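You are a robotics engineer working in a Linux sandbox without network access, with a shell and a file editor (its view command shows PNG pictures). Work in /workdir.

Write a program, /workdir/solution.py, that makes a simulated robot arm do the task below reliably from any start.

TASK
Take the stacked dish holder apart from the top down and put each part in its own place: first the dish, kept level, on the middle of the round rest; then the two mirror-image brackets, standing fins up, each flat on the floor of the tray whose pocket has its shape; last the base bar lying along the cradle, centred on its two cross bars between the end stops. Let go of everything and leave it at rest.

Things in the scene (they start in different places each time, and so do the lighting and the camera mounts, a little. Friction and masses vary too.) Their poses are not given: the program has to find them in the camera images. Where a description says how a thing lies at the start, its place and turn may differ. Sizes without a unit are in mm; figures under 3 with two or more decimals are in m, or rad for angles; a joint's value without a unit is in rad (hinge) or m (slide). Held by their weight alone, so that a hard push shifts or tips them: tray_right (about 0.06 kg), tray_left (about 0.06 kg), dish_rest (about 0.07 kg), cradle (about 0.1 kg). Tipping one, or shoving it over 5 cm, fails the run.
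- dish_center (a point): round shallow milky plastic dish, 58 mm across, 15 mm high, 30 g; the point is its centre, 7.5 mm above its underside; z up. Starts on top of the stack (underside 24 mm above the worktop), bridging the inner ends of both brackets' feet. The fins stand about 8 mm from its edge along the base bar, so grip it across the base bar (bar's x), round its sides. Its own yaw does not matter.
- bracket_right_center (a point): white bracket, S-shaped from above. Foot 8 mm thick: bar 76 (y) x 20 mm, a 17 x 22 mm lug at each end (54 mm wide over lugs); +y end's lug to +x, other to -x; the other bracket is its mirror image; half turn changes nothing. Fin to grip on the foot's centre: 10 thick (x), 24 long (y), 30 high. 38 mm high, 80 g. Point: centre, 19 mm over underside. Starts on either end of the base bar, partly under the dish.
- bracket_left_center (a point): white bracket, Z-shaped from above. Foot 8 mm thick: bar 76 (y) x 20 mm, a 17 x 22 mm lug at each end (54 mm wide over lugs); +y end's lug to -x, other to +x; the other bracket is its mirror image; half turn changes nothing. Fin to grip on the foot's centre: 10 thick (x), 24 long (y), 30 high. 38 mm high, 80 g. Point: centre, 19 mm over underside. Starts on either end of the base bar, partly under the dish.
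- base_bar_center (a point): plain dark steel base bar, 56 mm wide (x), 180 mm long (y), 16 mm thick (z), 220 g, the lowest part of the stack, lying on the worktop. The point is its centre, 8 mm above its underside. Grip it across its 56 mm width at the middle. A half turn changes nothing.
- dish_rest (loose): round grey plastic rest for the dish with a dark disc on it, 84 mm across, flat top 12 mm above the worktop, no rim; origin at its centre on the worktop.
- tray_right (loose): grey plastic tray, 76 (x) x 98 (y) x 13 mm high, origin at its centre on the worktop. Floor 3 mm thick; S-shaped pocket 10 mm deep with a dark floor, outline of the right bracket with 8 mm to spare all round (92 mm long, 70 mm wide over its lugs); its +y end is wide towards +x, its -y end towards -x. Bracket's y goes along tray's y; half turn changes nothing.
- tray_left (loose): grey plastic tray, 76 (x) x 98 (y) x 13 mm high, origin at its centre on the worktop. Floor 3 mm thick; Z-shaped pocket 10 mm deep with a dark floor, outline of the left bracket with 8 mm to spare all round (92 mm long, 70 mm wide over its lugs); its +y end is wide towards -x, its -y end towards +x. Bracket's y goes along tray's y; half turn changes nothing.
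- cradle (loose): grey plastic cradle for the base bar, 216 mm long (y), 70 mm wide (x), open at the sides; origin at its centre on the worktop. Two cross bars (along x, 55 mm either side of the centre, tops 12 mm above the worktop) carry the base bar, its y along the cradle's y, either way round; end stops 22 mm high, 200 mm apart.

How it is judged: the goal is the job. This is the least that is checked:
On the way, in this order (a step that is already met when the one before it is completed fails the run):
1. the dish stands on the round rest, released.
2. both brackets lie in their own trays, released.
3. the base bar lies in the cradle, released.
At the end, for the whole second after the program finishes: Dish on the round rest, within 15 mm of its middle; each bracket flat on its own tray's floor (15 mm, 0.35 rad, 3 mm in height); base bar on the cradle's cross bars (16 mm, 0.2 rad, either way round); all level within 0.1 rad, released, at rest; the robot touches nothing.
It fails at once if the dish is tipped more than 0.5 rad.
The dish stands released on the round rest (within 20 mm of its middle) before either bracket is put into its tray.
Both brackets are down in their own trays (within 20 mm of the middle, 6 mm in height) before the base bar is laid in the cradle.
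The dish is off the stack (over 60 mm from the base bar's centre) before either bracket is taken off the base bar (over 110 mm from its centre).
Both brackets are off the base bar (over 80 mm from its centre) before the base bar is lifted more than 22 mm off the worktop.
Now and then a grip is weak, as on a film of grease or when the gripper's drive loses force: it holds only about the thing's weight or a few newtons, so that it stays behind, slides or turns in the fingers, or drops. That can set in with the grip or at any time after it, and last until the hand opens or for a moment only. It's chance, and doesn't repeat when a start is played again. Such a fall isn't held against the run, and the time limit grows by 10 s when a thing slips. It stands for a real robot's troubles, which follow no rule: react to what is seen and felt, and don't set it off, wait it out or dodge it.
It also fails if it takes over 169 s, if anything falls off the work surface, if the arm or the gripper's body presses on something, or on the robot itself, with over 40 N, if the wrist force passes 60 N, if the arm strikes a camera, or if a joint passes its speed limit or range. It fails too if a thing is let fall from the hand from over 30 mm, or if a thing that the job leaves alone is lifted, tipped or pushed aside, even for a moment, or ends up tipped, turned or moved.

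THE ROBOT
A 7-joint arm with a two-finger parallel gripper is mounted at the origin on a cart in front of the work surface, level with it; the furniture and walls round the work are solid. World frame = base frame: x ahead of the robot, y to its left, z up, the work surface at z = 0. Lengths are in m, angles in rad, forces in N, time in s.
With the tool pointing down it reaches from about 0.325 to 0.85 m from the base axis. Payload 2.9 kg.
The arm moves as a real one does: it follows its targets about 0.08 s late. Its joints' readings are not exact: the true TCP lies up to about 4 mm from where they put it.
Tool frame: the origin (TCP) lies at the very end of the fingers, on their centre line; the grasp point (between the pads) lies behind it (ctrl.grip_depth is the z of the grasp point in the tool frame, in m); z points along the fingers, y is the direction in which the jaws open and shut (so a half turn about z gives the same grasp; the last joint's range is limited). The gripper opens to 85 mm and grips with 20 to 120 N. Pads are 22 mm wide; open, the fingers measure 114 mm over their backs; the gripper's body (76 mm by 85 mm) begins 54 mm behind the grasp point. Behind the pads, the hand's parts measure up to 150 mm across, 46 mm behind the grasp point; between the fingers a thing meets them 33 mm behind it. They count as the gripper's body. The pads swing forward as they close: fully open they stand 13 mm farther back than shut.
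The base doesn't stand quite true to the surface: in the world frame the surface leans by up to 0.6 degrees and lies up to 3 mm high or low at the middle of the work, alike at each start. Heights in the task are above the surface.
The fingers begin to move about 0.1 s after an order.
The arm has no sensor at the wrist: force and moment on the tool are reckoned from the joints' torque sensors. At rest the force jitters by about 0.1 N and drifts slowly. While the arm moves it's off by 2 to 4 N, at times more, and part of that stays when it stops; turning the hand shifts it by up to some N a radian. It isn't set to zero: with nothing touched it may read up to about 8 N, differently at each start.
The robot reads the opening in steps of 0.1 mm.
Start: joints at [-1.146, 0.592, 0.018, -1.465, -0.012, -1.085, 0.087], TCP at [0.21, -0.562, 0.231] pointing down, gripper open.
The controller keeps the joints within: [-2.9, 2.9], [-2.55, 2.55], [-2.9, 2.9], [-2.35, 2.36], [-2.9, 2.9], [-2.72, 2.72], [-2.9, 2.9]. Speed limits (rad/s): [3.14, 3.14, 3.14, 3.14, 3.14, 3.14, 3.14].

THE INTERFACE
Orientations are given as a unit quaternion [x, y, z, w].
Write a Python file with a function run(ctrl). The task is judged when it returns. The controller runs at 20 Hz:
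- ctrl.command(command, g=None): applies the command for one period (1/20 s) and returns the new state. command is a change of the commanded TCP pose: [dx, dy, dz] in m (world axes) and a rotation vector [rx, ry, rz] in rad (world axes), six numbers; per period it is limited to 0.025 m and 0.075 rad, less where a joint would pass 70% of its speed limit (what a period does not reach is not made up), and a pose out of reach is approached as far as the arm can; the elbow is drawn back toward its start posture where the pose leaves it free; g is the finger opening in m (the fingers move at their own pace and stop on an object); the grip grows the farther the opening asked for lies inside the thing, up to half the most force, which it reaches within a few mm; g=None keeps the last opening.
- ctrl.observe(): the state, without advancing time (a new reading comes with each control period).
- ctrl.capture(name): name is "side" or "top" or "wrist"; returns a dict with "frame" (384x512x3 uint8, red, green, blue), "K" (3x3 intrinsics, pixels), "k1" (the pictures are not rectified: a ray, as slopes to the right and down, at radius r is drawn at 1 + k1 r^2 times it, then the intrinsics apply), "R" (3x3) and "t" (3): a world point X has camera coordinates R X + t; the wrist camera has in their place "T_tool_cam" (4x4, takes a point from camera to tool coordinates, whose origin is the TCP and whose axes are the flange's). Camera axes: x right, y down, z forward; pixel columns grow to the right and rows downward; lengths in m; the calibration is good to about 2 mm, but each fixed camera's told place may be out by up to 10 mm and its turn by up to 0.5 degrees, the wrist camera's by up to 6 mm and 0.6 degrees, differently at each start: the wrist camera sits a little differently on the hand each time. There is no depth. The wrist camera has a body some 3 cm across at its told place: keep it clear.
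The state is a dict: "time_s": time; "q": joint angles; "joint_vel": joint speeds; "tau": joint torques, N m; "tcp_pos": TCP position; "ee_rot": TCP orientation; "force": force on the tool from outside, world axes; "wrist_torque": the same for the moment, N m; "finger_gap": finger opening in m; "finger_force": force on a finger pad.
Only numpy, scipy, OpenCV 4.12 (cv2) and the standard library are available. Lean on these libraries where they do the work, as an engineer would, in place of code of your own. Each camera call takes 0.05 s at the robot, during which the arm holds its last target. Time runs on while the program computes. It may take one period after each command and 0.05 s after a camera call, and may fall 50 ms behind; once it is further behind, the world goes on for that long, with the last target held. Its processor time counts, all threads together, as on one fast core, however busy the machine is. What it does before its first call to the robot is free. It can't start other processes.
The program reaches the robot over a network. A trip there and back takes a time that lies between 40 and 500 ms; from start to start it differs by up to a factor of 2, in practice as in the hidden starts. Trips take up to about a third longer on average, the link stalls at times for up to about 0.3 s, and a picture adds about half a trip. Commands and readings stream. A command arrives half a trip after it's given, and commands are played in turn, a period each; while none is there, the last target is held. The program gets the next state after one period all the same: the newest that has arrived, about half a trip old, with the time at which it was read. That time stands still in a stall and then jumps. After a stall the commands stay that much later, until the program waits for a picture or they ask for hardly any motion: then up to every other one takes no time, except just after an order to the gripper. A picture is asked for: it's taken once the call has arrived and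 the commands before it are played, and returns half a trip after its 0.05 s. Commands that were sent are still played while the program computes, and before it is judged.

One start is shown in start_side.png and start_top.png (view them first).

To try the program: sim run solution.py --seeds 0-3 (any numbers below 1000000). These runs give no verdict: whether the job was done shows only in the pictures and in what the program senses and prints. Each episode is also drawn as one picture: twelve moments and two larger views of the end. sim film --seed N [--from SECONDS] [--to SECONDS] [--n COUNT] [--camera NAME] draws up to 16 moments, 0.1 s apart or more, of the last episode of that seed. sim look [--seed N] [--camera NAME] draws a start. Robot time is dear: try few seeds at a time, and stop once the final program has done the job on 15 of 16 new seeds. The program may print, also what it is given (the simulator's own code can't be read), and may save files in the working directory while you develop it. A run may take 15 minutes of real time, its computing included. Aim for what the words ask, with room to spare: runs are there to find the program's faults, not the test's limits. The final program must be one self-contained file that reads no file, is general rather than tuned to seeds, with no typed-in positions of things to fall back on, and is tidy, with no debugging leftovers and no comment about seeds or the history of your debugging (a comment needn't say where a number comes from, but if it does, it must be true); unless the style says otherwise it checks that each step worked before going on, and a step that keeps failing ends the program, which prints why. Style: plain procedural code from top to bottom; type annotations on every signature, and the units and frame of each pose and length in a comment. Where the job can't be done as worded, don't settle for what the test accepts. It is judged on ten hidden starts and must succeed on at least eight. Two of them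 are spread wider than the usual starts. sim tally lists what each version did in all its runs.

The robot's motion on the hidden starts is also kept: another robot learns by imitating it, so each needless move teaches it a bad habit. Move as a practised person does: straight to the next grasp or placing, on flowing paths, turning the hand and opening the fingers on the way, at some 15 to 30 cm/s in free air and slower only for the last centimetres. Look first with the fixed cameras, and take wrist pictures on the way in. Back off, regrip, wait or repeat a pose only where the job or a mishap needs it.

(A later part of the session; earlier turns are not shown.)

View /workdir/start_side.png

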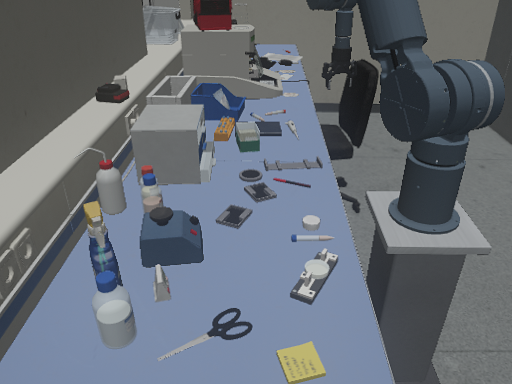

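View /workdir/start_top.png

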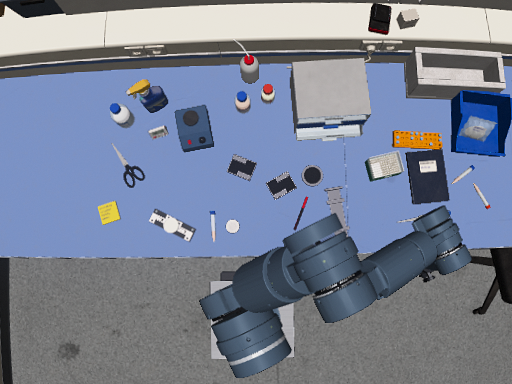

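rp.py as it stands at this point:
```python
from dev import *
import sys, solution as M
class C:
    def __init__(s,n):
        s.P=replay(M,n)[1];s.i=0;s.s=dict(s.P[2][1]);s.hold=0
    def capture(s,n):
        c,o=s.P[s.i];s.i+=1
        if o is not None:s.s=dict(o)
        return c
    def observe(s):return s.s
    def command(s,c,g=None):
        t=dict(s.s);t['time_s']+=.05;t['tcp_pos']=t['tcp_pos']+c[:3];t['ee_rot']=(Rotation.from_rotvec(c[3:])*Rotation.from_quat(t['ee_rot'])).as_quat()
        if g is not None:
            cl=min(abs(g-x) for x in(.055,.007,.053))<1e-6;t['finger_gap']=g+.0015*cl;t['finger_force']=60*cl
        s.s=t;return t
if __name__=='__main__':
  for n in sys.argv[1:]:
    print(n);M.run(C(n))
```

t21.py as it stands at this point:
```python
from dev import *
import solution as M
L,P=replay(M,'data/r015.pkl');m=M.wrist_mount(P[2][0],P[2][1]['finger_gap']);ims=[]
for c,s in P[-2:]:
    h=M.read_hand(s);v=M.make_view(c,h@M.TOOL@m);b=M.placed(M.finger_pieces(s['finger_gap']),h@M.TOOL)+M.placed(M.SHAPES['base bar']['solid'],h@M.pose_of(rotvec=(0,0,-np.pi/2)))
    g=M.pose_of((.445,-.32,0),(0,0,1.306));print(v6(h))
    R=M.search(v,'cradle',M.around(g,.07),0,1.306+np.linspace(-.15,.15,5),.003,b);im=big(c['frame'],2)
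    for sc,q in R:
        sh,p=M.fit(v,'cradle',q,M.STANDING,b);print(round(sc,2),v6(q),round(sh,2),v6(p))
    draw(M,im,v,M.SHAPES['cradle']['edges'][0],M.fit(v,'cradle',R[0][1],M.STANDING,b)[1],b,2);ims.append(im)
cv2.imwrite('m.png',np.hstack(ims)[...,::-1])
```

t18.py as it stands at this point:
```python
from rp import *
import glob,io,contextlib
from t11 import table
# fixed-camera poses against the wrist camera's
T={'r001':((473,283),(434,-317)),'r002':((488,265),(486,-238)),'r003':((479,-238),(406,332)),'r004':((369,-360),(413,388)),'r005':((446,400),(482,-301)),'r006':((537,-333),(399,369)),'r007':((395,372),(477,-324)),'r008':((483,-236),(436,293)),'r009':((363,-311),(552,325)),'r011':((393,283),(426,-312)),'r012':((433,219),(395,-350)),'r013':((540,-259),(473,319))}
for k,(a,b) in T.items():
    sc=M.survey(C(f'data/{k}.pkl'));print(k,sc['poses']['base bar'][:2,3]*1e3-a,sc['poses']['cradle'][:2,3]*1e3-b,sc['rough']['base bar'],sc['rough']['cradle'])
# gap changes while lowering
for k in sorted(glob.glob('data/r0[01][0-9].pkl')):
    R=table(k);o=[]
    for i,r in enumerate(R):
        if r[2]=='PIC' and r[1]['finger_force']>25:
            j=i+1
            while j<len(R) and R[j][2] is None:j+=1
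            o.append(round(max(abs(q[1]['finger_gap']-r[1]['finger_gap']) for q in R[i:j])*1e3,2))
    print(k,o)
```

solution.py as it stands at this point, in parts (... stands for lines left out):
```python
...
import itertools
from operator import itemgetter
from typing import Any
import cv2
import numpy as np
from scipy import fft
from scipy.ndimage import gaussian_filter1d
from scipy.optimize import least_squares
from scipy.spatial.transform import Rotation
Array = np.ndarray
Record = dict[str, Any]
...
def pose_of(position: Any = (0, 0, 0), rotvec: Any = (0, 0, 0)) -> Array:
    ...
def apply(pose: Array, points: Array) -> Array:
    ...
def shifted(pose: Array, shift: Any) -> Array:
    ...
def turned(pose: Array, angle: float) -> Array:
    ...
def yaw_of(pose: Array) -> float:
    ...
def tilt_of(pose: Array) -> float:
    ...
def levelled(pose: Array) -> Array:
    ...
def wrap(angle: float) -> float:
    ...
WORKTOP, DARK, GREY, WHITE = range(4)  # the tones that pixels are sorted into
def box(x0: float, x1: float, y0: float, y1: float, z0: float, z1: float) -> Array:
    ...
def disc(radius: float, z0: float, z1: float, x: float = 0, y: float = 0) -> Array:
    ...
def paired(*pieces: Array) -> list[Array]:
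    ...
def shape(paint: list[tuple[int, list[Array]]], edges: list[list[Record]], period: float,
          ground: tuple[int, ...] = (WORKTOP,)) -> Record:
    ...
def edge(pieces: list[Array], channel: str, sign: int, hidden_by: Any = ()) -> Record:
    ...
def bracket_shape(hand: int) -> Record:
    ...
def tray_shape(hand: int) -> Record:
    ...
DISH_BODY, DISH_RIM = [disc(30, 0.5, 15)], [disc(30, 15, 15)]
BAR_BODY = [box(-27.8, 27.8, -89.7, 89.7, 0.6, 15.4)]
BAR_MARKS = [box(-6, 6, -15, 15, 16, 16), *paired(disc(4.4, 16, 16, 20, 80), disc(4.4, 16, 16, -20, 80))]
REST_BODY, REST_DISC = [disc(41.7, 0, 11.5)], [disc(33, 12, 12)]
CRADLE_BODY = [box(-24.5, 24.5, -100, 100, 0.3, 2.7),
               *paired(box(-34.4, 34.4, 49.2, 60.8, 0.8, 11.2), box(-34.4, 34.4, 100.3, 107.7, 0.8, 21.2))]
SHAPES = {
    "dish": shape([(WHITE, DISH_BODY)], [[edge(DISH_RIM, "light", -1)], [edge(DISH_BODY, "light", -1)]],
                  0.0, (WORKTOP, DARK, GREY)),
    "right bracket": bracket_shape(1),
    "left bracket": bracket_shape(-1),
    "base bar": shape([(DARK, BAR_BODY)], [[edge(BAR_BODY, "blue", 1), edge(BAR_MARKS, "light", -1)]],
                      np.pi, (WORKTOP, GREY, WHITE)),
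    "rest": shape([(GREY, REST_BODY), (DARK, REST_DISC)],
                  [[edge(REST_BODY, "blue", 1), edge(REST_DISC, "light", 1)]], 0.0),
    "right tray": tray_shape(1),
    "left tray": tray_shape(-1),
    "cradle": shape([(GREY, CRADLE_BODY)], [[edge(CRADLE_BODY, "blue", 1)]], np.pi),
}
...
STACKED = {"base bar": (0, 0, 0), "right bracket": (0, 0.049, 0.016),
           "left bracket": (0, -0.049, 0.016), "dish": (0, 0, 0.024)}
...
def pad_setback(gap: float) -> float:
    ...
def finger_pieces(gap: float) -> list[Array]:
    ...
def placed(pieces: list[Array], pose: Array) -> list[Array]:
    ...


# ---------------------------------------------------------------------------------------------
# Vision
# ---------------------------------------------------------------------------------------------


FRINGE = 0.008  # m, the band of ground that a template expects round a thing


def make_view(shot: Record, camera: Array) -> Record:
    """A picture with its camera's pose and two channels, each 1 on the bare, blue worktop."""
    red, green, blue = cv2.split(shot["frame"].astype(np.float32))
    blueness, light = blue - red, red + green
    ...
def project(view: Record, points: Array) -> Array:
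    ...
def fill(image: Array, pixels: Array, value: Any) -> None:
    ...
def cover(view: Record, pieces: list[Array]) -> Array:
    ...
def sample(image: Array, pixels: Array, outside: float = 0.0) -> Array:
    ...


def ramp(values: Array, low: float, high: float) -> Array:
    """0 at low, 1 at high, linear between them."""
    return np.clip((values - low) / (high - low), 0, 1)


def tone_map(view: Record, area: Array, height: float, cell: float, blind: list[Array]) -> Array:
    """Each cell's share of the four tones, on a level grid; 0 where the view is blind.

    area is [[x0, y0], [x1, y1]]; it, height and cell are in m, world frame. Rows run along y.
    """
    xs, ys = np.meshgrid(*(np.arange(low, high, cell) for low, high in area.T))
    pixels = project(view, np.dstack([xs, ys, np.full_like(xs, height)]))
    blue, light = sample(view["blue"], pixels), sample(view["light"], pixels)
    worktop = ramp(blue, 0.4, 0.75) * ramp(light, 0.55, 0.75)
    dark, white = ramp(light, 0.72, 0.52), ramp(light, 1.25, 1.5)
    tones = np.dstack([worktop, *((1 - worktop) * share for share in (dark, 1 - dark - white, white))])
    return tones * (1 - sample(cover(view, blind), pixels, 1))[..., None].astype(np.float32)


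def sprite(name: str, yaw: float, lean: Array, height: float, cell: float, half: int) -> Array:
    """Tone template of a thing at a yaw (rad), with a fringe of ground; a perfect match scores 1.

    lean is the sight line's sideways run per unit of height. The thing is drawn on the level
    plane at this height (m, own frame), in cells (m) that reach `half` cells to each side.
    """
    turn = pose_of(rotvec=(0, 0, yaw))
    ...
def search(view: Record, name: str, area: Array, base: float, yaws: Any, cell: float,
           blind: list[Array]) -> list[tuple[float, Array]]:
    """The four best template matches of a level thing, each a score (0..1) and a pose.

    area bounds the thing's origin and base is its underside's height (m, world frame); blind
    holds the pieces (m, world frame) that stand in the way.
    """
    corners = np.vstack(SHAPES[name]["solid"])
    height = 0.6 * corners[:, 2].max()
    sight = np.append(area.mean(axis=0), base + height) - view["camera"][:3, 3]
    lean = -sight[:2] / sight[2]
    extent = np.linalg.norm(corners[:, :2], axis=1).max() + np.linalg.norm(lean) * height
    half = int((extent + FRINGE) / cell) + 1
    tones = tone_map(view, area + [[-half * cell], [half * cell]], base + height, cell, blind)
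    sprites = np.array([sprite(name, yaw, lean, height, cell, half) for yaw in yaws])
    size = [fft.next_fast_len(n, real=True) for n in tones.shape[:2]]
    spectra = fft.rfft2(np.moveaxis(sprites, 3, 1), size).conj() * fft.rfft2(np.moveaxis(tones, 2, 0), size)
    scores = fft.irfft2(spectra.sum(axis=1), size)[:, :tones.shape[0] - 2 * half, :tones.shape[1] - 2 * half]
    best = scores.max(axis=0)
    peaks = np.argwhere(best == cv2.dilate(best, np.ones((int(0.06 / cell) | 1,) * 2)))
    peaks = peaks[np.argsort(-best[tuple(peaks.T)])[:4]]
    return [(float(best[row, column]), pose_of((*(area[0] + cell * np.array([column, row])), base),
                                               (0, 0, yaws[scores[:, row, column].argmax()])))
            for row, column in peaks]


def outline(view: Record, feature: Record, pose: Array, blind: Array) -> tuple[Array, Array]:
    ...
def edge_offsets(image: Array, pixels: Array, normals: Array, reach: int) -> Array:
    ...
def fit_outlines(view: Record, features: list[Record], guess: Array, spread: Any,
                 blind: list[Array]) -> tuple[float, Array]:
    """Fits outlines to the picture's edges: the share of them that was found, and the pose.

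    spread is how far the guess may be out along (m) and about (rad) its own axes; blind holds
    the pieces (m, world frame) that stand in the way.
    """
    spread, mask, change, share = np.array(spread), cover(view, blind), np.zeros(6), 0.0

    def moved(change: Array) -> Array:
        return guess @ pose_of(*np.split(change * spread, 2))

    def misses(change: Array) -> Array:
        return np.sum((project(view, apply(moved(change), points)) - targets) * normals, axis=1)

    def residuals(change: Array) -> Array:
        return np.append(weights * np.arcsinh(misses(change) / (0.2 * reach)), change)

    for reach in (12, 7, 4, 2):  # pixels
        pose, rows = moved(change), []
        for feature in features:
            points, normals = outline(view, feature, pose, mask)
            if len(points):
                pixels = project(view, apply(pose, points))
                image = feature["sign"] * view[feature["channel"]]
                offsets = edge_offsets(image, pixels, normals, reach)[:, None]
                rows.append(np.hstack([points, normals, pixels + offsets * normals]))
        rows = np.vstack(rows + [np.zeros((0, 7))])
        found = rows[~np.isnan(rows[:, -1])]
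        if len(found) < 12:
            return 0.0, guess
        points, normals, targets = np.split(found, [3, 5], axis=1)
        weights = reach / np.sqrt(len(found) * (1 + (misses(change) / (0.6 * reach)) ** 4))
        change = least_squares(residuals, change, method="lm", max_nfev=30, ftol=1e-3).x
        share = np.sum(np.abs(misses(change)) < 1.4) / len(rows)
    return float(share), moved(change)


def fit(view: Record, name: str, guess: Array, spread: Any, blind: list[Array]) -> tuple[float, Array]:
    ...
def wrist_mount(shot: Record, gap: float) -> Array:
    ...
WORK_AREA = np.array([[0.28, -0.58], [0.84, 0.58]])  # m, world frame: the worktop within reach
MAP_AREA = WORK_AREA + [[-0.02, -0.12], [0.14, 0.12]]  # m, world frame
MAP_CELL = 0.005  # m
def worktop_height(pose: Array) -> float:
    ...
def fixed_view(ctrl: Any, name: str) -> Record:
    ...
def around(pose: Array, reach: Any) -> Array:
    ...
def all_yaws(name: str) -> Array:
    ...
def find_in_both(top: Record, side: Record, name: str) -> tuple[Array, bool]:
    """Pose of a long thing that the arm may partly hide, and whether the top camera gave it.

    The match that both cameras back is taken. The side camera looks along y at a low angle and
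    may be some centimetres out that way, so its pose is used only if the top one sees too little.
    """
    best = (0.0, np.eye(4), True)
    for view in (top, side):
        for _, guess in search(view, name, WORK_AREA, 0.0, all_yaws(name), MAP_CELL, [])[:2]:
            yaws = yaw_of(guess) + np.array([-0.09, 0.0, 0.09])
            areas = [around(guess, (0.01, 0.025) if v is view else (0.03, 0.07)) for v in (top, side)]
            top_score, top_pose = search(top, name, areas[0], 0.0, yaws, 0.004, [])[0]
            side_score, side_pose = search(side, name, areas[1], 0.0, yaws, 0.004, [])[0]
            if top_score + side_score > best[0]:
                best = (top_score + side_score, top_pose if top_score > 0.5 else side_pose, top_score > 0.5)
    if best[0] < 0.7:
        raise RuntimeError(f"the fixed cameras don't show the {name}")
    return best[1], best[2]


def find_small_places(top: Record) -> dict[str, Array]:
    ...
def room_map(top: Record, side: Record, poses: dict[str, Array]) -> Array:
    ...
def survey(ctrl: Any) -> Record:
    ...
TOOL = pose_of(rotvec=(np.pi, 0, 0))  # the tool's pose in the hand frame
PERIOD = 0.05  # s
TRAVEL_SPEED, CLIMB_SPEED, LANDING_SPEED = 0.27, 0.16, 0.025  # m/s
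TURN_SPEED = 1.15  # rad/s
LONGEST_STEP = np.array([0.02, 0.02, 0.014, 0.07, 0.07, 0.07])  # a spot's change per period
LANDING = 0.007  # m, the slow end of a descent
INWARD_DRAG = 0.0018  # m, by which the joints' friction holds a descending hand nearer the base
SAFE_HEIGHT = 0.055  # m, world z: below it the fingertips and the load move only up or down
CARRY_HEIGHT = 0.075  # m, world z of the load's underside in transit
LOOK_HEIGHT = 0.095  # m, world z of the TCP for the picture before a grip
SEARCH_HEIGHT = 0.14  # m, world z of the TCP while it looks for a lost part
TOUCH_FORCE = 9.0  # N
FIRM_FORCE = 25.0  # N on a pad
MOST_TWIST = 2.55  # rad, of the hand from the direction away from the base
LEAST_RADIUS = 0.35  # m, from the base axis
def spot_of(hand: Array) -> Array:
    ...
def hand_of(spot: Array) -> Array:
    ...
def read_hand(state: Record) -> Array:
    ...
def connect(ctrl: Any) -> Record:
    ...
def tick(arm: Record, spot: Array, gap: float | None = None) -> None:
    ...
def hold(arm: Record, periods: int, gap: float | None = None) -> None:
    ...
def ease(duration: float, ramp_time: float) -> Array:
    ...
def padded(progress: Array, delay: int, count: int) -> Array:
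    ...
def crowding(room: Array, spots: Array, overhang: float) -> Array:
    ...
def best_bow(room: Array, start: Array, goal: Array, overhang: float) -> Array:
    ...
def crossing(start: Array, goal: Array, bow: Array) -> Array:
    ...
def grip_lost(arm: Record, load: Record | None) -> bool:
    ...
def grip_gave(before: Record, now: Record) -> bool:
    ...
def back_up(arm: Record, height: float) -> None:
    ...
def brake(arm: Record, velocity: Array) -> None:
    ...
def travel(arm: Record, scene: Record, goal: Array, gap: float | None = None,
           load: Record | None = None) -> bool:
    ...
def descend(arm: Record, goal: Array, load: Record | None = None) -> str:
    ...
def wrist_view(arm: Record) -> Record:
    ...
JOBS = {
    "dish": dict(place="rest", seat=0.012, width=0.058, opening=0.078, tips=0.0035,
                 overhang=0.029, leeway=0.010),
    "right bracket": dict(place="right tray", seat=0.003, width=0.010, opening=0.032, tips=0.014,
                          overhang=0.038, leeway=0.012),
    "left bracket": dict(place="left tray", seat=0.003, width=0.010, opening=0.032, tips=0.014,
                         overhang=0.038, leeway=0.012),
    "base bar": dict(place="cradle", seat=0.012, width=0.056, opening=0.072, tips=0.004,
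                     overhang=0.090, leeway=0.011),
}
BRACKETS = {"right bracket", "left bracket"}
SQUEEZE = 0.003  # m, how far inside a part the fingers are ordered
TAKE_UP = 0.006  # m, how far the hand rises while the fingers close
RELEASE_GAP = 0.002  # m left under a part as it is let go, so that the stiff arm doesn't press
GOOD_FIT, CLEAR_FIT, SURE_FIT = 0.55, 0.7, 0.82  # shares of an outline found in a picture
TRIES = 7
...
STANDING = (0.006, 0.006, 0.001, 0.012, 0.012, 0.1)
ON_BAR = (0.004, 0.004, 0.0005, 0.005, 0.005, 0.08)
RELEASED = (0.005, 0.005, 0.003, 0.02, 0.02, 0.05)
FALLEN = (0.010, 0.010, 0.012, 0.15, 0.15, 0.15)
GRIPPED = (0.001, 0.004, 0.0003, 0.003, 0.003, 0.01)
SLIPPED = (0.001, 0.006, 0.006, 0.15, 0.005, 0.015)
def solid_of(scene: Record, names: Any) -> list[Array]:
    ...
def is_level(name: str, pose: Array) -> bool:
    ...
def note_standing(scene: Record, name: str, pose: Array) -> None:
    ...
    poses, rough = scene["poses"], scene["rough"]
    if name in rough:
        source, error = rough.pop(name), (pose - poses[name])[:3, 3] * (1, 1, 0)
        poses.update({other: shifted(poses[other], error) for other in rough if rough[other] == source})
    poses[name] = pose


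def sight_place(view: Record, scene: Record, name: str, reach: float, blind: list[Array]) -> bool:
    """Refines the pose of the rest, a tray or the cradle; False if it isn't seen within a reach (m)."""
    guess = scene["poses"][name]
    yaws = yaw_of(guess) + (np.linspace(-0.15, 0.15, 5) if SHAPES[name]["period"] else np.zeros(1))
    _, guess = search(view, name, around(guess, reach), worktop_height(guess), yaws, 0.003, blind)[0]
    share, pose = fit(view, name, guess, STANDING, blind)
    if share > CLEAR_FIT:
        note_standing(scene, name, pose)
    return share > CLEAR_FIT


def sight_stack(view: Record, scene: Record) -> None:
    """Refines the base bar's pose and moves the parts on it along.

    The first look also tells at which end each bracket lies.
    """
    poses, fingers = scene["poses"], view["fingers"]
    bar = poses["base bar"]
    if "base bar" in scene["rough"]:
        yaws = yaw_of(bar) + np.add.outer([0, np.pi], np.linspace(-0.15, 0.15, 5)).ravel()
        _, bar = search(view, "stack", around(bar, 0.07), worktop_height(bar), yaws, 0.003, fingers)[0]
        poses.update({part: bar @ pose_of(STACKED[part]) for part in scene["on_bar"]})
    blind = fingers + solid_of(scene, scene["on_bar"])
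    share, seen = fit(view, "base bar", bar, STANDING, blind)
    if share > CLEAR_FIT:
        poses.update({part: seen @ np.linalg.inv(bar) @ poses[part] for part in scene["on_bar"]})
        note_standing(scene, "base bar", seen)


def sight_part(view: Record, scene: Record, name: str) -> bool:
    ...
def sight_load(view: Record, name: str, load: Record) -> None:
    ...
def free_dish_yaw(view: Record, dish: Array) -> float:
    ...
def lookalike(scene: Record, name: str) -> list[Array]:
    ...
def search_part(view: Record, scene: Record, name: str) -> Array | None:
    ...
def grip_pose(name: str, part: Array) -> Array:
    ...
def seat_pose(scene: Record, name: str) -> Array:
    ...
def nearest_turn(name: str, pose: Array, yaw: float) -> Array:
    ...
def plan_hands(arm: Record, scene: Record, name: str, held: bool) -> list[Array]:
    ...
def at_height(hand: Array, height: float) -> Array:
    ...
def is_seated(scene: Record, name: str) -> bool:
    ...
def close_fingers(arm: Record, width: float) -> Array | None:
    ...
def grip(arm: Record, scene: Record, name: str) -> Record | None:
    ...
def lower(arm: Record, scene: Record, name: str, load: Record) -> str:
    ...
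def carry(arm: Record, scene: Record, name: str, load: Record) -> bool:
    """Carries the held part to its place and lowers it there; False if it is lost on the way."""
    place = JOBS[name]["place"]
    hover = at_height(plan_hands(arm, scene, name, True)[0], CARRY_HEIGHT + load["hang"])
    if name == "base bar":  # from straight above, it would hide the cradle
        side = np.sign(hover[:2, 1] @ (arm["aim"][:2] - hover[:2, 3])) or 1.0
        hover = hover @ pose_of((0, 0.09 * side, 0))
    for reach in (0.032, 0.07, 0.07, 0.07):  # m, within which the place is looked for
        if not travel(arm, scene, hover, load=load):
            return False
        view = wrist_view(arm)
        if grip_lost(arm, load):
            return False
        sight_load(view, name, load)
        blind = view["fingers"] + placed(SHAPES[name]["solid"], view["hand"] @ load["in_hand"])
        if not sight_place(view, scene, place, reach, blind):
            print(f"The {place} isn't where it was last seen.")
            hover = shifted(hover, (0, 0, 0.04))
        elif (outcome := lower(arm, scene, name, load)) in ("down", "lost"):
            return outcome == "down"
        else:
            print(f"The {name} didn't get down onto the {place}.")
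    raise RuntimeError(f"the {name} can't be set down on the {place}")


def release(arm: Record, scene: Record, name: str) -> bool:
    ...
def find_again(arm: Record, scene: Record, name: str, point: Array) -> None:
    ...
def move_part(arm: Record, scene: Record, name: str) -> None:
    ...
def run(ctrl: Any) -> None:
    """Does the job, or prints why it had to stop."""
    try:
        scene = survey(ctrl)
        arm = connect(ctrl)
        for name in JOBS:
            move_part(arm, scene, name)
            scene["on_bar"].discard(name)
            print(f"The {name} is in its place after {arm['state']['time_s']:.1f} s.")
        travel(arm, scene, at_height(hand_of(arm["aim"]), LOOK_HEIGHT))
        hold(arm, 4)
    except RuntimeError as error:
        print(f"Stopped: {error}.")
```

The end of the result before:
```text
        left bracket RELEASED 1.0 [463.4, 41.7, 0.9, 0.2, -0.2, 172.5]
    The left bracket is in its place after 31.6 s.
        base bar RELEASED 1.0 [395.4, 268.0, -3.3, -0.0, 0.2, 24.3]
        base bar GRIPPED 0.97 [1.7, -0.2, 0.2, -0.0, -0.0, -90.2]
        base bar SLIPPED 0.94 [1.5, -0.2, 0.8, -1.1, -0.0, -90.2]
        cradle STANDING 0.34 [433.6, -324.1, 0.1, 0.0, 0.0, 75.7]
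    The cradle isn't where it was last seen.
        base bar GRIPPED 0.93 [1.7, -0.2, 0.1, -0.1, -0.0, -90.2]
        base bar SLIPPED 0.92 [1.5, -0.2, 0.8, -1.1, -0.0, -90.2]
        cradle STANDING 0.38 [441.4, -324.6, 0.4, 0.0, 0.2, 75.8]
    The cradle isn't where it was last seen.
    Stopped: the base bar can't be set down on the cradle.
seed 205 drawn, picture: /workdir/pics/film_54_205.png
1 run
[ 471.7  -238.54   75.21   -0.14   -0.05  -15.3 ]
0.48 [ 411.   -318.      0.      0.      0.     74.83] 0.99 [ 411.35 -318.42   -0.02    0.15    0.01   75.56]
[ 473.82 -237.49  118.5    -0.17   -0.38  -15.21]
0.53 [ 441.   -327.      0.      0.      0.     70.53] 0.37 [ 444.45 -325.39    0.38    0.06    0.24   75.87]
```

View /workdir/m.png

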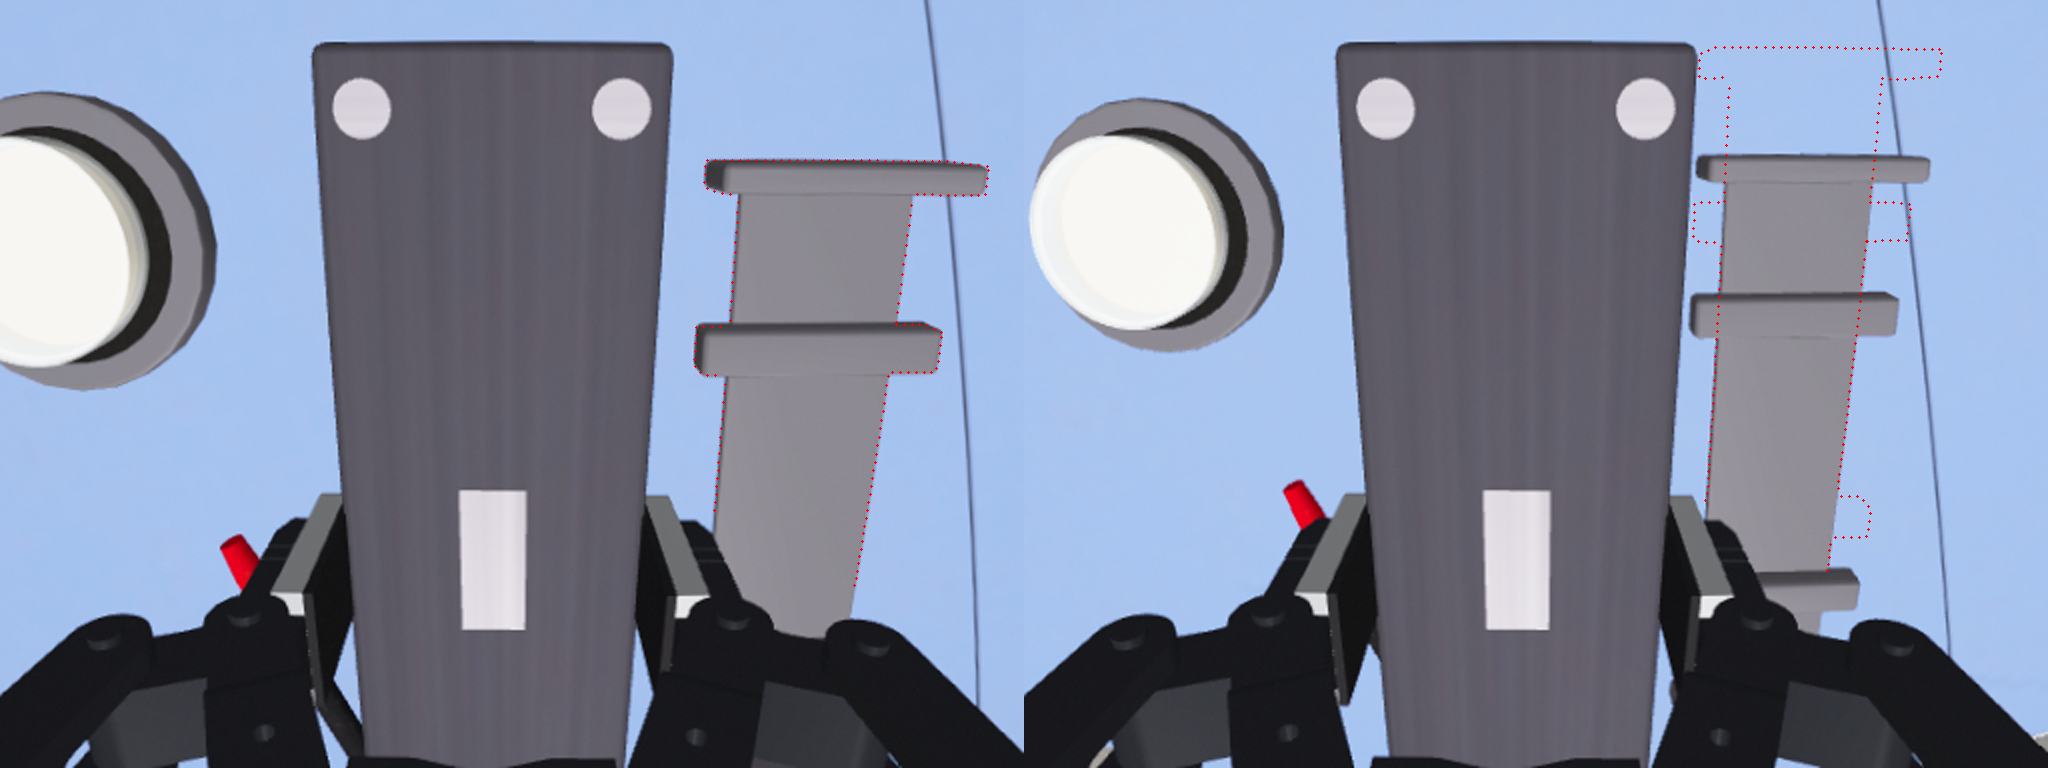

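```bash
cd /workdir; python3 - <<'E'
exec(open('ed.py').read())
rep('''cell: float,
           blind: list[Array]) -> list[tuple[float, Array]]:''','''cell: float,
           blind: list[Array], unseen: float = 0.0) -> list[tuple[float, Array]]:''')
rep('''    holds the pieces (m, world frame) that stand in the way.
    """
    corners''','''    holds the pieces (m, world frame) that stand in the way, and unseen is what a hidden cell scores.
    """
    corners''')
rep('''    sprites = np.array([sprite''','''    tones += unseen * (1 - tones.sum(axis=2, keepdims=True))
    sprites = np.array([sprite''')
rep("FRINGE = 0.008 ","UNSEEN = 0.75  # score of a hidden cell, where the thing is expected to be partly hidden\nFRINGE = 0.008 ")
rep("yaws, 0.003, fingers)[0]","yaws, 0.003, fingers, UNSEEN)[0]")
cut("def sight_place","def sight_stack",'''def sight_place(view: Record, scene: Record, name: str, blind: list[Array]) -> bool:
    """Refines the pose of the rest, a tray or the cradle; False if it isn't seen."""
    guess = scene["poses"][name]
    yaws = yaw_of(guess) + (np.linspace(-0.15, 0.15, 5) if SHAPES[name]["period"] else np.zeros(1))
    for reach in (0.032, 0.07):  # m
        matches = search(view, name, around(guess, reach), worktop_height(guess), yaws, 0.003, blind, UNSEEN)
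        for _, match in matches[:2]:
            share, pose = fit(view, name, match, STANDING, blind)
            if share > CLEAR_FIT:
                note_standing(scene, name, pose)
                return True
    return False


''')
cut('''    if name == "base bar":  # from straight''','''        if not travel(arm, scene, hover''','''    side = np.sign(hover[:2, 1] @ (arm["aim"][:2] - hover[:2, 3])) or 1.0  # that the hand comes from
    if name == "base bar":  # from straight above, it would hide the cradle
        hover = hover @ pose_of((0, 0.09 * side, 0))
    for _ in range(4):
''')
rep("place, reach, blind)","place, blind)")
rep("hover = shifted(hover, (0, 0, 0.04))","hover = hover @ pose_of((0, 0.025 * side, 0.025))")
rep('''            if top_score + side_score > best[0]:
''','''            if top_score < side_score - 0.05:
                top_pose[0, 3] = side_pose[0, 3]
            if top_score + side_score > best[0]:
''')
rep('''may be some centimetres out that way, so its pose is used only if the top one sees too little.''','''may be some centimetres out that way. So it gives just the x where the arm hides an end from
    the top camera, and the whole pose only if that one sees too little.''')
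save()
E
awk 'length>110{print FNR": "length}' solution.py
sed -i "s/'r013':((540,-259),(473,319))/'r013':((540,-259),(473,319)),'r015':((395,268),(411,-318))/; /^# gap/,\$d" t18.py; python3 t18.py
cat > t22.py <<'E'
from rp import *
import glob
# places in every carry picture and the stack in every first picture, from guesses up to 5 cm out
rng=np.random.default_rng(0);f0,s0=M.sight_place,M.sight_stack;E={}
def sp(v,sc,n,b):
    import copy
    ok=f0(v,sc,n,b);t=sc['poses'][n]
    for _ in range(5):
        s2={'poses':{n:M.turned(M.shifted(t,(*rng.uniform(-.05,.05,2),0)),rng.uniform(-.1,.1))},'rough':{}}
        k=f0(v,s2,n,b);E.setdefault(n,[]).append(round(np.linalg.norm((s2['poses'][n]-t)[:2,3])*1e3,1) if k and ok else -1)
    return ok
def ss(v,sc):
    import copy
    first='base bar' in sc['rough'];old=copy.deepcopy(sc);s0(v,sc)
    for _ in range(3*first):
        s2=copy.deepcopy(old);s2['poses']['base bar']=M.shifted(sc['poses']['base bar'],(*rng.uniform(-.06,.06,2),0));s0(v,s2)
        E.setdefault('stack',[]).append(round(np.linalg.norm((s2['poses']['right bracket']-sc['poses']['right bracket'])[:2,3])*1e3,1))
M.sight_place,M.sight_stack=sp,ss
for k in (1,3,4,5,6,7,8,14,15):
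    print(k);M.run(C('data/r%03d.pkl'%k)) if k!=15 else None
try: M.run(C('data/r015.pkl'))
except IndexError: pass
for n in E:print(n,len(E[n]),min(E[n]),max(E[n]))
E
python3 t22.py | grep -v "is in its place"
```

```text
790: 111
r001 [-1.  5.] [5. 2.] True True
r002 [15.  7.] [13.  2.] True True
r003 [ -1. -16.] [  2. -14.] True True
r004 [-1. -5.] [5. 0.] True True
r005 [ 5. -7.] [  5. -14.] True True
r006 [10. -3.] [8. 1.] True True
r007 [ 3. -5.] [  5. -11.] True True
r008 [ 4. -4.] [ 6. -4.] True True
r009 [1. 0.] [0. 3.] True True
r011 [ 6. -6.] [ 7. -9.] True True
r012 [1. 3.] [-2.  0.] True True
r013 [-20. -11.] [-16.  -5.] True True
r015 [8. 0.] [ 12. -11.] True True
1
3
4
5
6
7
8
14
15
The base bar isn't seen to lie in its place.
stack 27 0.0 91.7
rest 45 0.0 0.1
right tray 45 0.0 42.7
left tray 45 0.0 51.6
cradle 45 0.0 0.1
```

```bash
cd /workdir; cat > t23.py <<'E'
from rp import *
import copy,io,contextlib
rng=np.random.default_rng(0);f0,s0,F,S=M.sight_place,M.sight_stack,M.fit,M.search;log=[];N=[0,0,0]
def fit(*a):
    r=F(*a);log.append(('fit',round(r[0],2),v6(r[1])[[0,1,5]].round()));return r
def search(*a):
    r=S(*a);log.append(('search',[(round(x[0],2),v6(x[1])[[0,1,5]].round()) for x in r[:2]]));return r
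M.fit,M.search=fit,search
def sp(v,sc,n,b):
    ok=f0(v,sc,n,b);t=sc['poses'][n]
    for _ in range(6):
        d=rng.uniform(-.05,.05,2);log.clear();s2={'poses':{n:M.turned(M.shifted(t,(*d,0)),rng.uniform(-.1,.1))},'rough':{}}
        k=f0(v,s2,n,b);N[0]+=1
        if not k or np.linalg.norm((s2['poses'][n]-t)[:2,3])>.003:print('XX',n,k,d*1e3,v6(t)[[0,1,5]],log)
    return ok
def ss(v,sc):
    first='base bar' in sc['rough'];old=copy.deepcopy(sc);s0(v,sc)
    for _ in range(5*first):
        d=rng.uniform(-.06,.06,2);log.clear();s2=copy.deepcopy(old);s2['poses']['base bar']=M.shifted(sc['poses']['base bar'],(*d,0));s0(v,s2);N[1]+=1
        if np.linalg.norm((s2['poses']['right bracket']-sc['poses']['right bracket'])[:2,3])>.003:print('XX stack',d*1e3,v6(sc['poses']['base bar'])[[0,1,5]],log)
M.sight_place,M.sight_stack=sp,ss
for k in (1,3,4,5,6,7,8,14,15):
    try: M.run(C('data/r%03d.pkl'%k))
    except IndexError: pass
print('XX',N)
E
python3 t23.py | grep XX | sed 's/array//g'
```

```text
XX stack [51.29 56.15] [ 478.75 -237.78   76.24] [('search', [(0.71, ([ 598., -114.,   68.])), (0.67, ([ 478., -234.,   76.]))]), ('fit', 0.0, ([ 598., -114.,   68.]))]
XX right tray True [-48.4  25.8] [529.89 -46.64  22.21] [('search', [(0.7, ([512.,  -5.,  22.]))]), ('fit', 0.72, ([514.,  -8.,  22.]))]
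XX right tray True [-42.77  -0.  ] [605.    63.81   9.92] [('search', [(0.67, ([593.,  95.,  21.]))]), ('fit', 0.74, ([599.,  96.,  10.]))]
XX right tray True [ 47.55 -39.25] [ 605.77 -101.24   21.61] [('search', [(0.71, ([ 621., -142.,   21.])), (0.69, ([ 675., -172.,   30.]))]), ('fit', 0.76, ([ 621., -140.,   22.]))]
XX left tray True [45.63 21.66] [462.98  41.67 172.71] [('search', [(0.66, ([477.,  82., 169.]))]), ('fit', 0.77, ([468.,  82., 173.]))]
XX left tray True [44.24 30.22] [462.98  41.67 172.71] [('search', [(0.68, ([475.,  85., 160.])), (0.66, ([514., 103., 160.]))]), ('fit', 0.78, ([468.,  83., 172.]))]
XX [216, 45, 0]
```

```bash
cd /workdir; python3 - <<'E'
exec(open('ed.py').read())
rep("yaws, 0.003, fingers, UNSEEN)[0]","yaws, 0.003, fingers)[0]")
cut("    for reach in (0.032, 0.07):","def sight_stack",'''    share, pose = 0.0, guess
    for reach in (0.032, 0.07):  # m
        matches = search(view, name, around(guess, reach), worktop_height(guess), yaws, 0.003, blind, UNSEEN)
        for _, match in matches[:2]:
            if share < SURE_FIT:
                share, pose = max((share, pose), fit(view, name, match, STANDING, blind), key=itemgetter(0))
        if share >= SURE_FIT:
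            break
    if share > CLEAR_FIT:
        note_standing(scene, name, pose)
    return share > CLEAR_FIT


''')
save()
E
python3 t23.py | grep XX | sed 's/array//g'; awk 'length>110{print FNR": "length}' solution.py; grep -n "print(\|lambda\|dbg" solution.py | cut -c1-130
```

```text
XX [216, 45, 0]
959:        print(f"The fingers met something on the way down to the {name}.")
963:        print(f"The grip on the {name} isn't firm.")
979:        print(f"The {name} shifted in the fingers.")
1005:            print(f"The {place} isn't where it was last seen.")
1010:            print(f"The {name} didn't get down onto the {place}.")
1056:            print(f"The {name} isn't where it was last seen.")
1062:            print(f"The {name} slipped out of the fingers.")
1070:            print(f"The {name} isn't seen to lie in its place.")
1086:            print(f"The {name} is in its place after {arm['state']['time_s']:.1f} s.")
1090:        print(f"Stopped: {error}.")
```

```bash
cd /workdir; sim run solution.py --seeds 205 | grep -v "printed\|drawn"; sim run solution.py --seeds 300-315 | grep -v "printed\|drawn\|\(dish\|bracket\) is in its"; python3 -c "
import cv2,numpy as np,glob
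for k,rg in enumerate((range(300,308),range(308,316))):
    I=[]
    for s in rg:
        im=cv2.imread(glob.glob(f'pics/film_*_{s}.png')[0]);a=cv2.resize(im[675:,:600],(320,240));b=cv2.resize(im[790:970,770:1010],(320,240))
        c=cv2.resize(im[510:630,970:1130],(320,240),interpolation=cv2.INTER_CUBIC);x=np.hstack([a,b,c]);cv2.putText(x,str(s),(5,40),0,1,(0,255,255),2);I.append(x)
    cv2.imwrite(f'end{k}.png',np.vstack([np.hstack(I[i:i+2]) for i in range(0,8,2)]))"
```

View /workdir/end0.png

View /workdir/end1.png

```text
seed 205: ran (44.95 s, 1.08 s of it while the program computed)
  peaks (forces smoothed over 0.04 s; joint_speed as a share of its limit): {'wrist_N': 21.32, 'joint_speed': 0.3}
    The dish is in its place after 12.4 s.
    The right bracket is in its place after 22.9 s.
    The left bracket is in its place after 32.0 s.
    The base bar is in its place after 42.3 s.
1 run
seed 300: ran (40.22 s, 0.78 s of it while the program computed)
  peaks (forces smoothed over 0.04 s; joint_speed as a share of its limit): {'wrist_N': 15.82, 'joint_speed': 0.35}
    The base bar is in its place after 37.5 s.
seed 301: ran (42.6 s, 1.1 s of it while the program computed)
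  peaks (forces smoothed over 0.04 s; joint_speed as a share of its limit): {'wrist_N': 15.18, 'joint_speed': 0.21}
    The base bar is in its place after 39.9 s.
seed 302: ran (43.25 s, 0.73 s of it while the program computed)
  peaks (forces smoothed over 0.04 s; joint_speed as a share of its limit): {'wrist_N': 14.54, 'joint_speed': 0.23}
    The base bar is in its place after 40.6 s.
seed 303: ran (45.34 s, 0.62 s of it while the program computed)
  peaks (forces smoothed over 0.04 s; joint_speed as a share of its limit): {'wrist_N': 19.8, 'joint_speed': 0.22}
    The base bar is in its place after 42.6 s.
seed 304: ran (44.19 s, 0.62 s of it while the program computed)
  peaks (forces smoothed over 0.04 s; joint_speed as a share of its limit): {'wrist_N': 17.21, 'joint_speed': 0.33}
    The base bar is in its place after 41.5 s.
seed 305: ran (44.04 s, 0.53 s of it while the program computed)
  peaks (forces smoothed over 0.04 s; joint_speed as a share of its limit): {'wrist_N': 16.99, 'joint_speed': 0.28}
    The base bar is in its place after 41.4 s.
seed 306: ran (39.88 s, 0.75 s of it while the program computed)
  peaks (forces smoothed over 0.04 s; joint_speed as a share of its limit): {'wrist_N': 17.76, 'joint_speed': 0.24}
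    The base bar is in its place after 37.2 s.
seed 307: ran (43.23 s, 0.71 s of it while the program computed)
  peaks (forces smoothed over 0.04 s; joint_speed as a share of its limit): {'wrist_N': 15.67, 'joint_speed': 0.25}
    The base bar is in its place after 40.5 s.
seed 308: ran (43.77 s, 0.63 s of it while the program computed)
  peaks (forces smoothed over 0.04 s; joint_speed as a share of its limit): {'wrist_N': 10.84, 'joint_speed': 0.45}
    The base bar is in its place after 41.1 s.
seed 309: ran (43.57 s, 1.08 s of it while the program computed)
  peaks (forces smoothed over 0.04 s; joint_speed as a share of its limit): {'wrist_N': 15.78, 'joint_speed': 0.33}
    The base bar is in its place after 40.9 s.
seed 310: ran (47.53 s, 1.08 s of it while the program computed)
  peaks (forces smoothed over 0.04 s; joint_speed as a share of its limit): {'wrist_N': 19.91, 'joint_speed': 0.36}
    The base bar is in its place after 44.9 s.
seed 311: ran (43.68 s, 0.72 s of it while the program computed)
  peaks (forces smoothed over 0.04 s; joint_speed as a share of its limit): {'wrist_N': 15.54, 'joint_speed': 0.25}
    The base bar is in its place after 41.0 s.
seed 312: ran (44.86 s, 1.02 s of it while the program computed)
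  peaks (forces smoothed over 0.04 s; joint_speed as a share of its limit): {'wrist_N': 16.14, 'joint_speed': 0.39}
    The base bar is in its place after 42.1 s.
seed 313: ran (45.92 s, 0.93 s of it while the program computed)
  peaks (forces smoothed over 0.04 s; joint_speed as a share of its limit): {'wrist_N': 15.48, 'joint_speed': 0.47}
    The base bar is in its place after 43.2 s.
seed 314: ran (41.94 s, 1.03 s of it while the program computed)
  peaks (forces smoothed over 0.04 s; joint_speed as a share of its limit): {'wrist_N': 15.6, 'joint_speed': 0.22}
    The base bar is in its place after 39.3 s.
seed 315: ran (43.28 s, 0.97 s of it while the program computed)
  peaks (forces smoothed over 0.04 s; joint_speed as a share of its limit): {'wrist_N': 20.63, 'joint_speed': 0.35}
    The base bar is in its place after 40.6 s.
16 run
```

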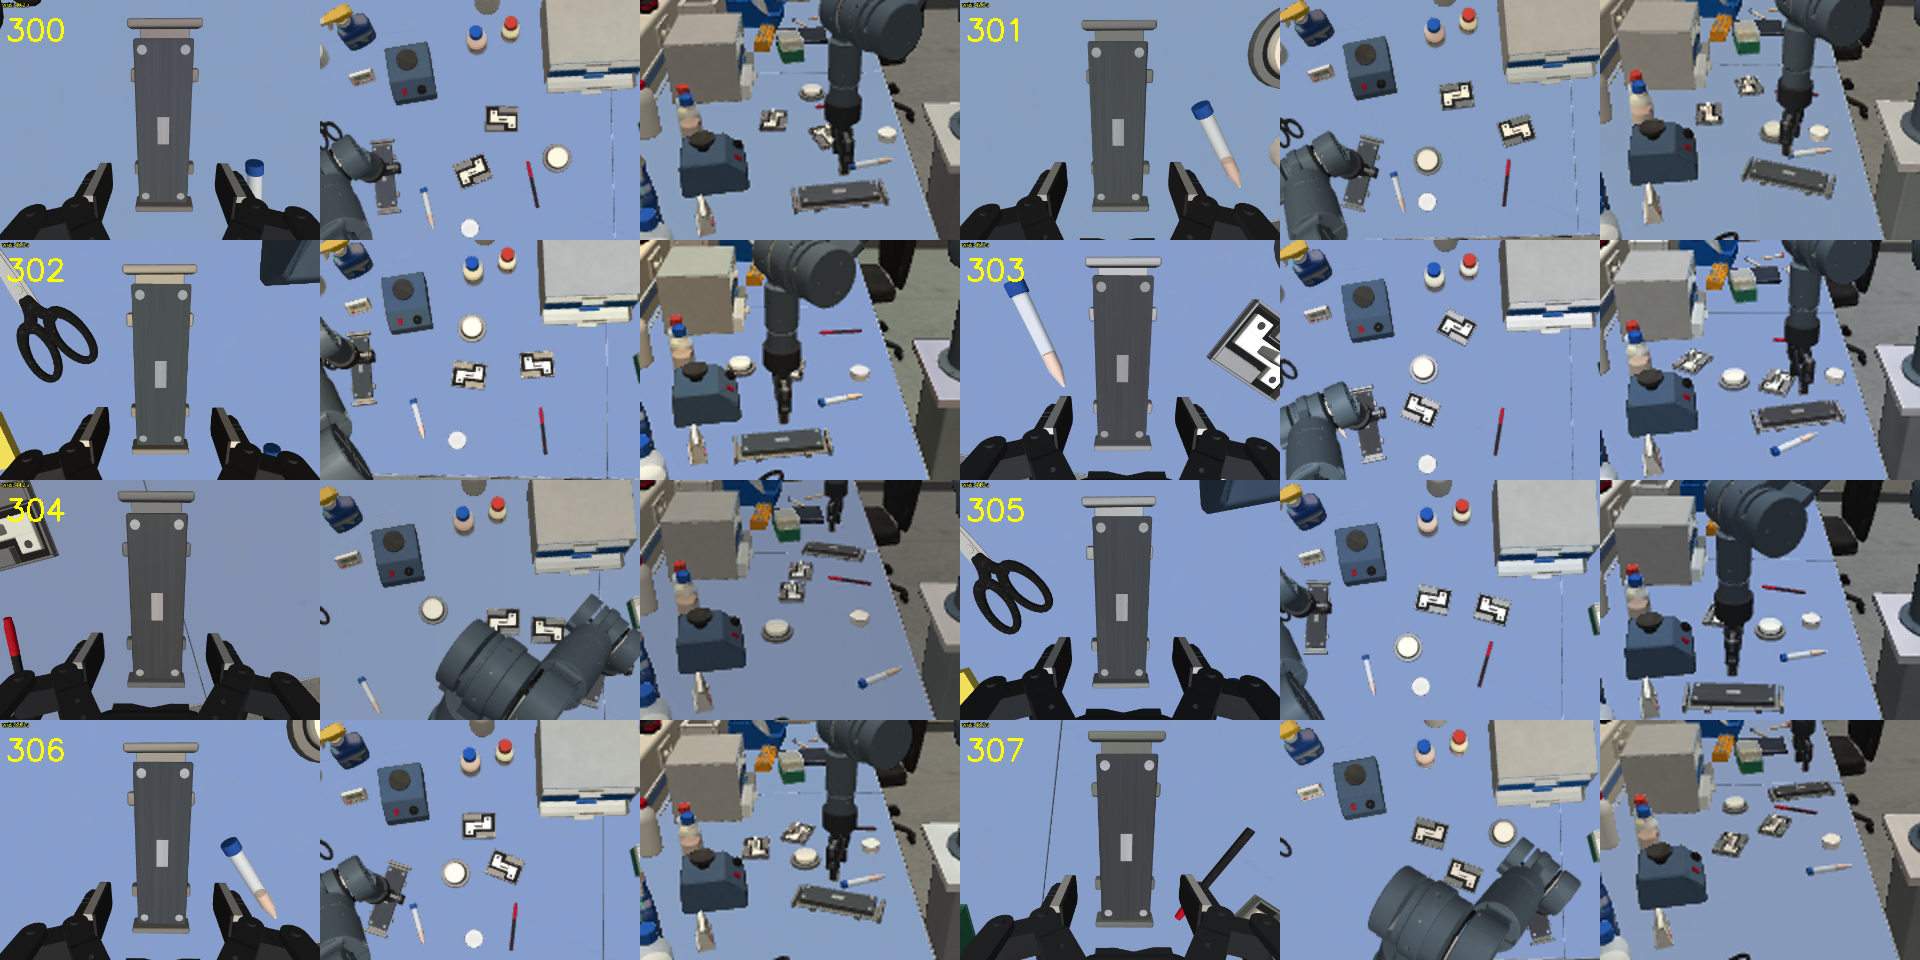

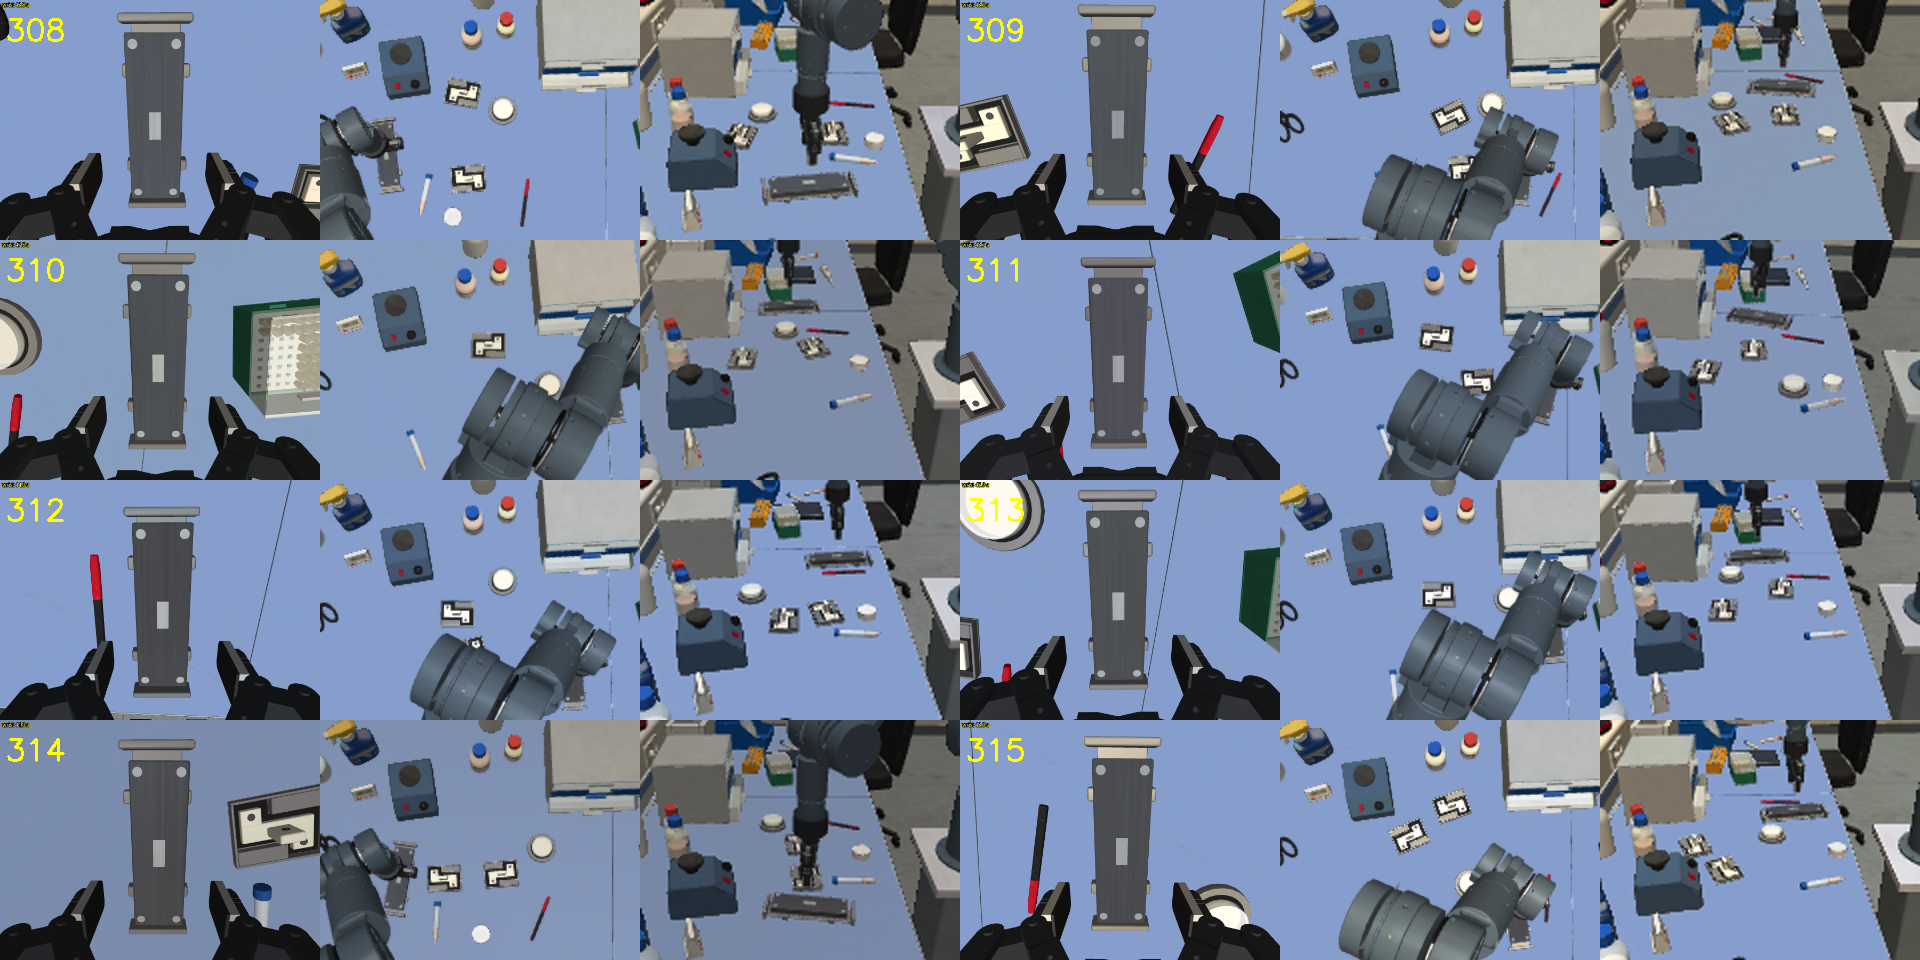

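```bash
cd /workdir && sim tally | tail -70; python3 -m py_compile solution.py && wc -l solution.py; grep -nE "open\(|seed|imwrite|np\.(load|save)" solution.py
```

```text
versions 1-3: 6 runs
version 4, devrun.py: 4 runs, on seeds 2-5; peak wrist force 48 N, highest fall 1 mm, largest shift of a thing to be left alone 0 mm
version 5, devrun.py: 4 runs, on seeds 6-9; peak wrist force 26 N, highest fall 1 mm, largest shift of a thing to be left alone 0 mm
version 6, devA.py: 1 runs, on seeds 35; peak wrist force 24 N, highest fall 12 mm, largest shift of a thing to be left alone 0 mm
version 7, devB.py: 1 runs, on seeds 46; peak wrist force 12 N, highest fall 1 mm, largest shift of a thing to be left alone 0 mm
version 8, devB.py: 2 runs, on seeds 15,46; peak wrist force 24 N, highest fall 3 mm, largest shift of a thing to be left alone 0 mm
version 9, solution.py: 16 runs, on seeds 100-115; peak wrist force 29 N, highest fall 2 mm, largest shift of a thing to be left alone 0 mm
version 10, devrun.py: 1 runs, on seeds 110; peak wrist force 52 N, highest fall 1 mm, largest shift of a thing to be left alone 0 mm
version 11, devrun.py: 1 runs, on seeds 110; peak wrist force 20 N, highest fall 0 mm, largest shift of a thing to be left alone 0 mm
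version 12, devC.py: 1 runs, on seeds 13; peak wrist force 12 N, highest fall 1 mm, largest shift of a thing to be left alone 0 mm
version 13, solution.py: 16 runs, on seeds 200-215; peak wrist force 22 N, highest fall 1 mm, largest shift of a thing to be left alone 0 mm
version 14, devrun.py: 1 runs, on seeds 205; peak wrist force 22 N, highest fall 0 mm, largest shift of a thing to be left alone 0 mm
version 15, solution.py as it stands: 17 runs, on seeds 205,300-315; peak wrist force 21 N, highest fall 2 mm, largest shift of a thing to be left alone 0 mm
1090 solution.py
```

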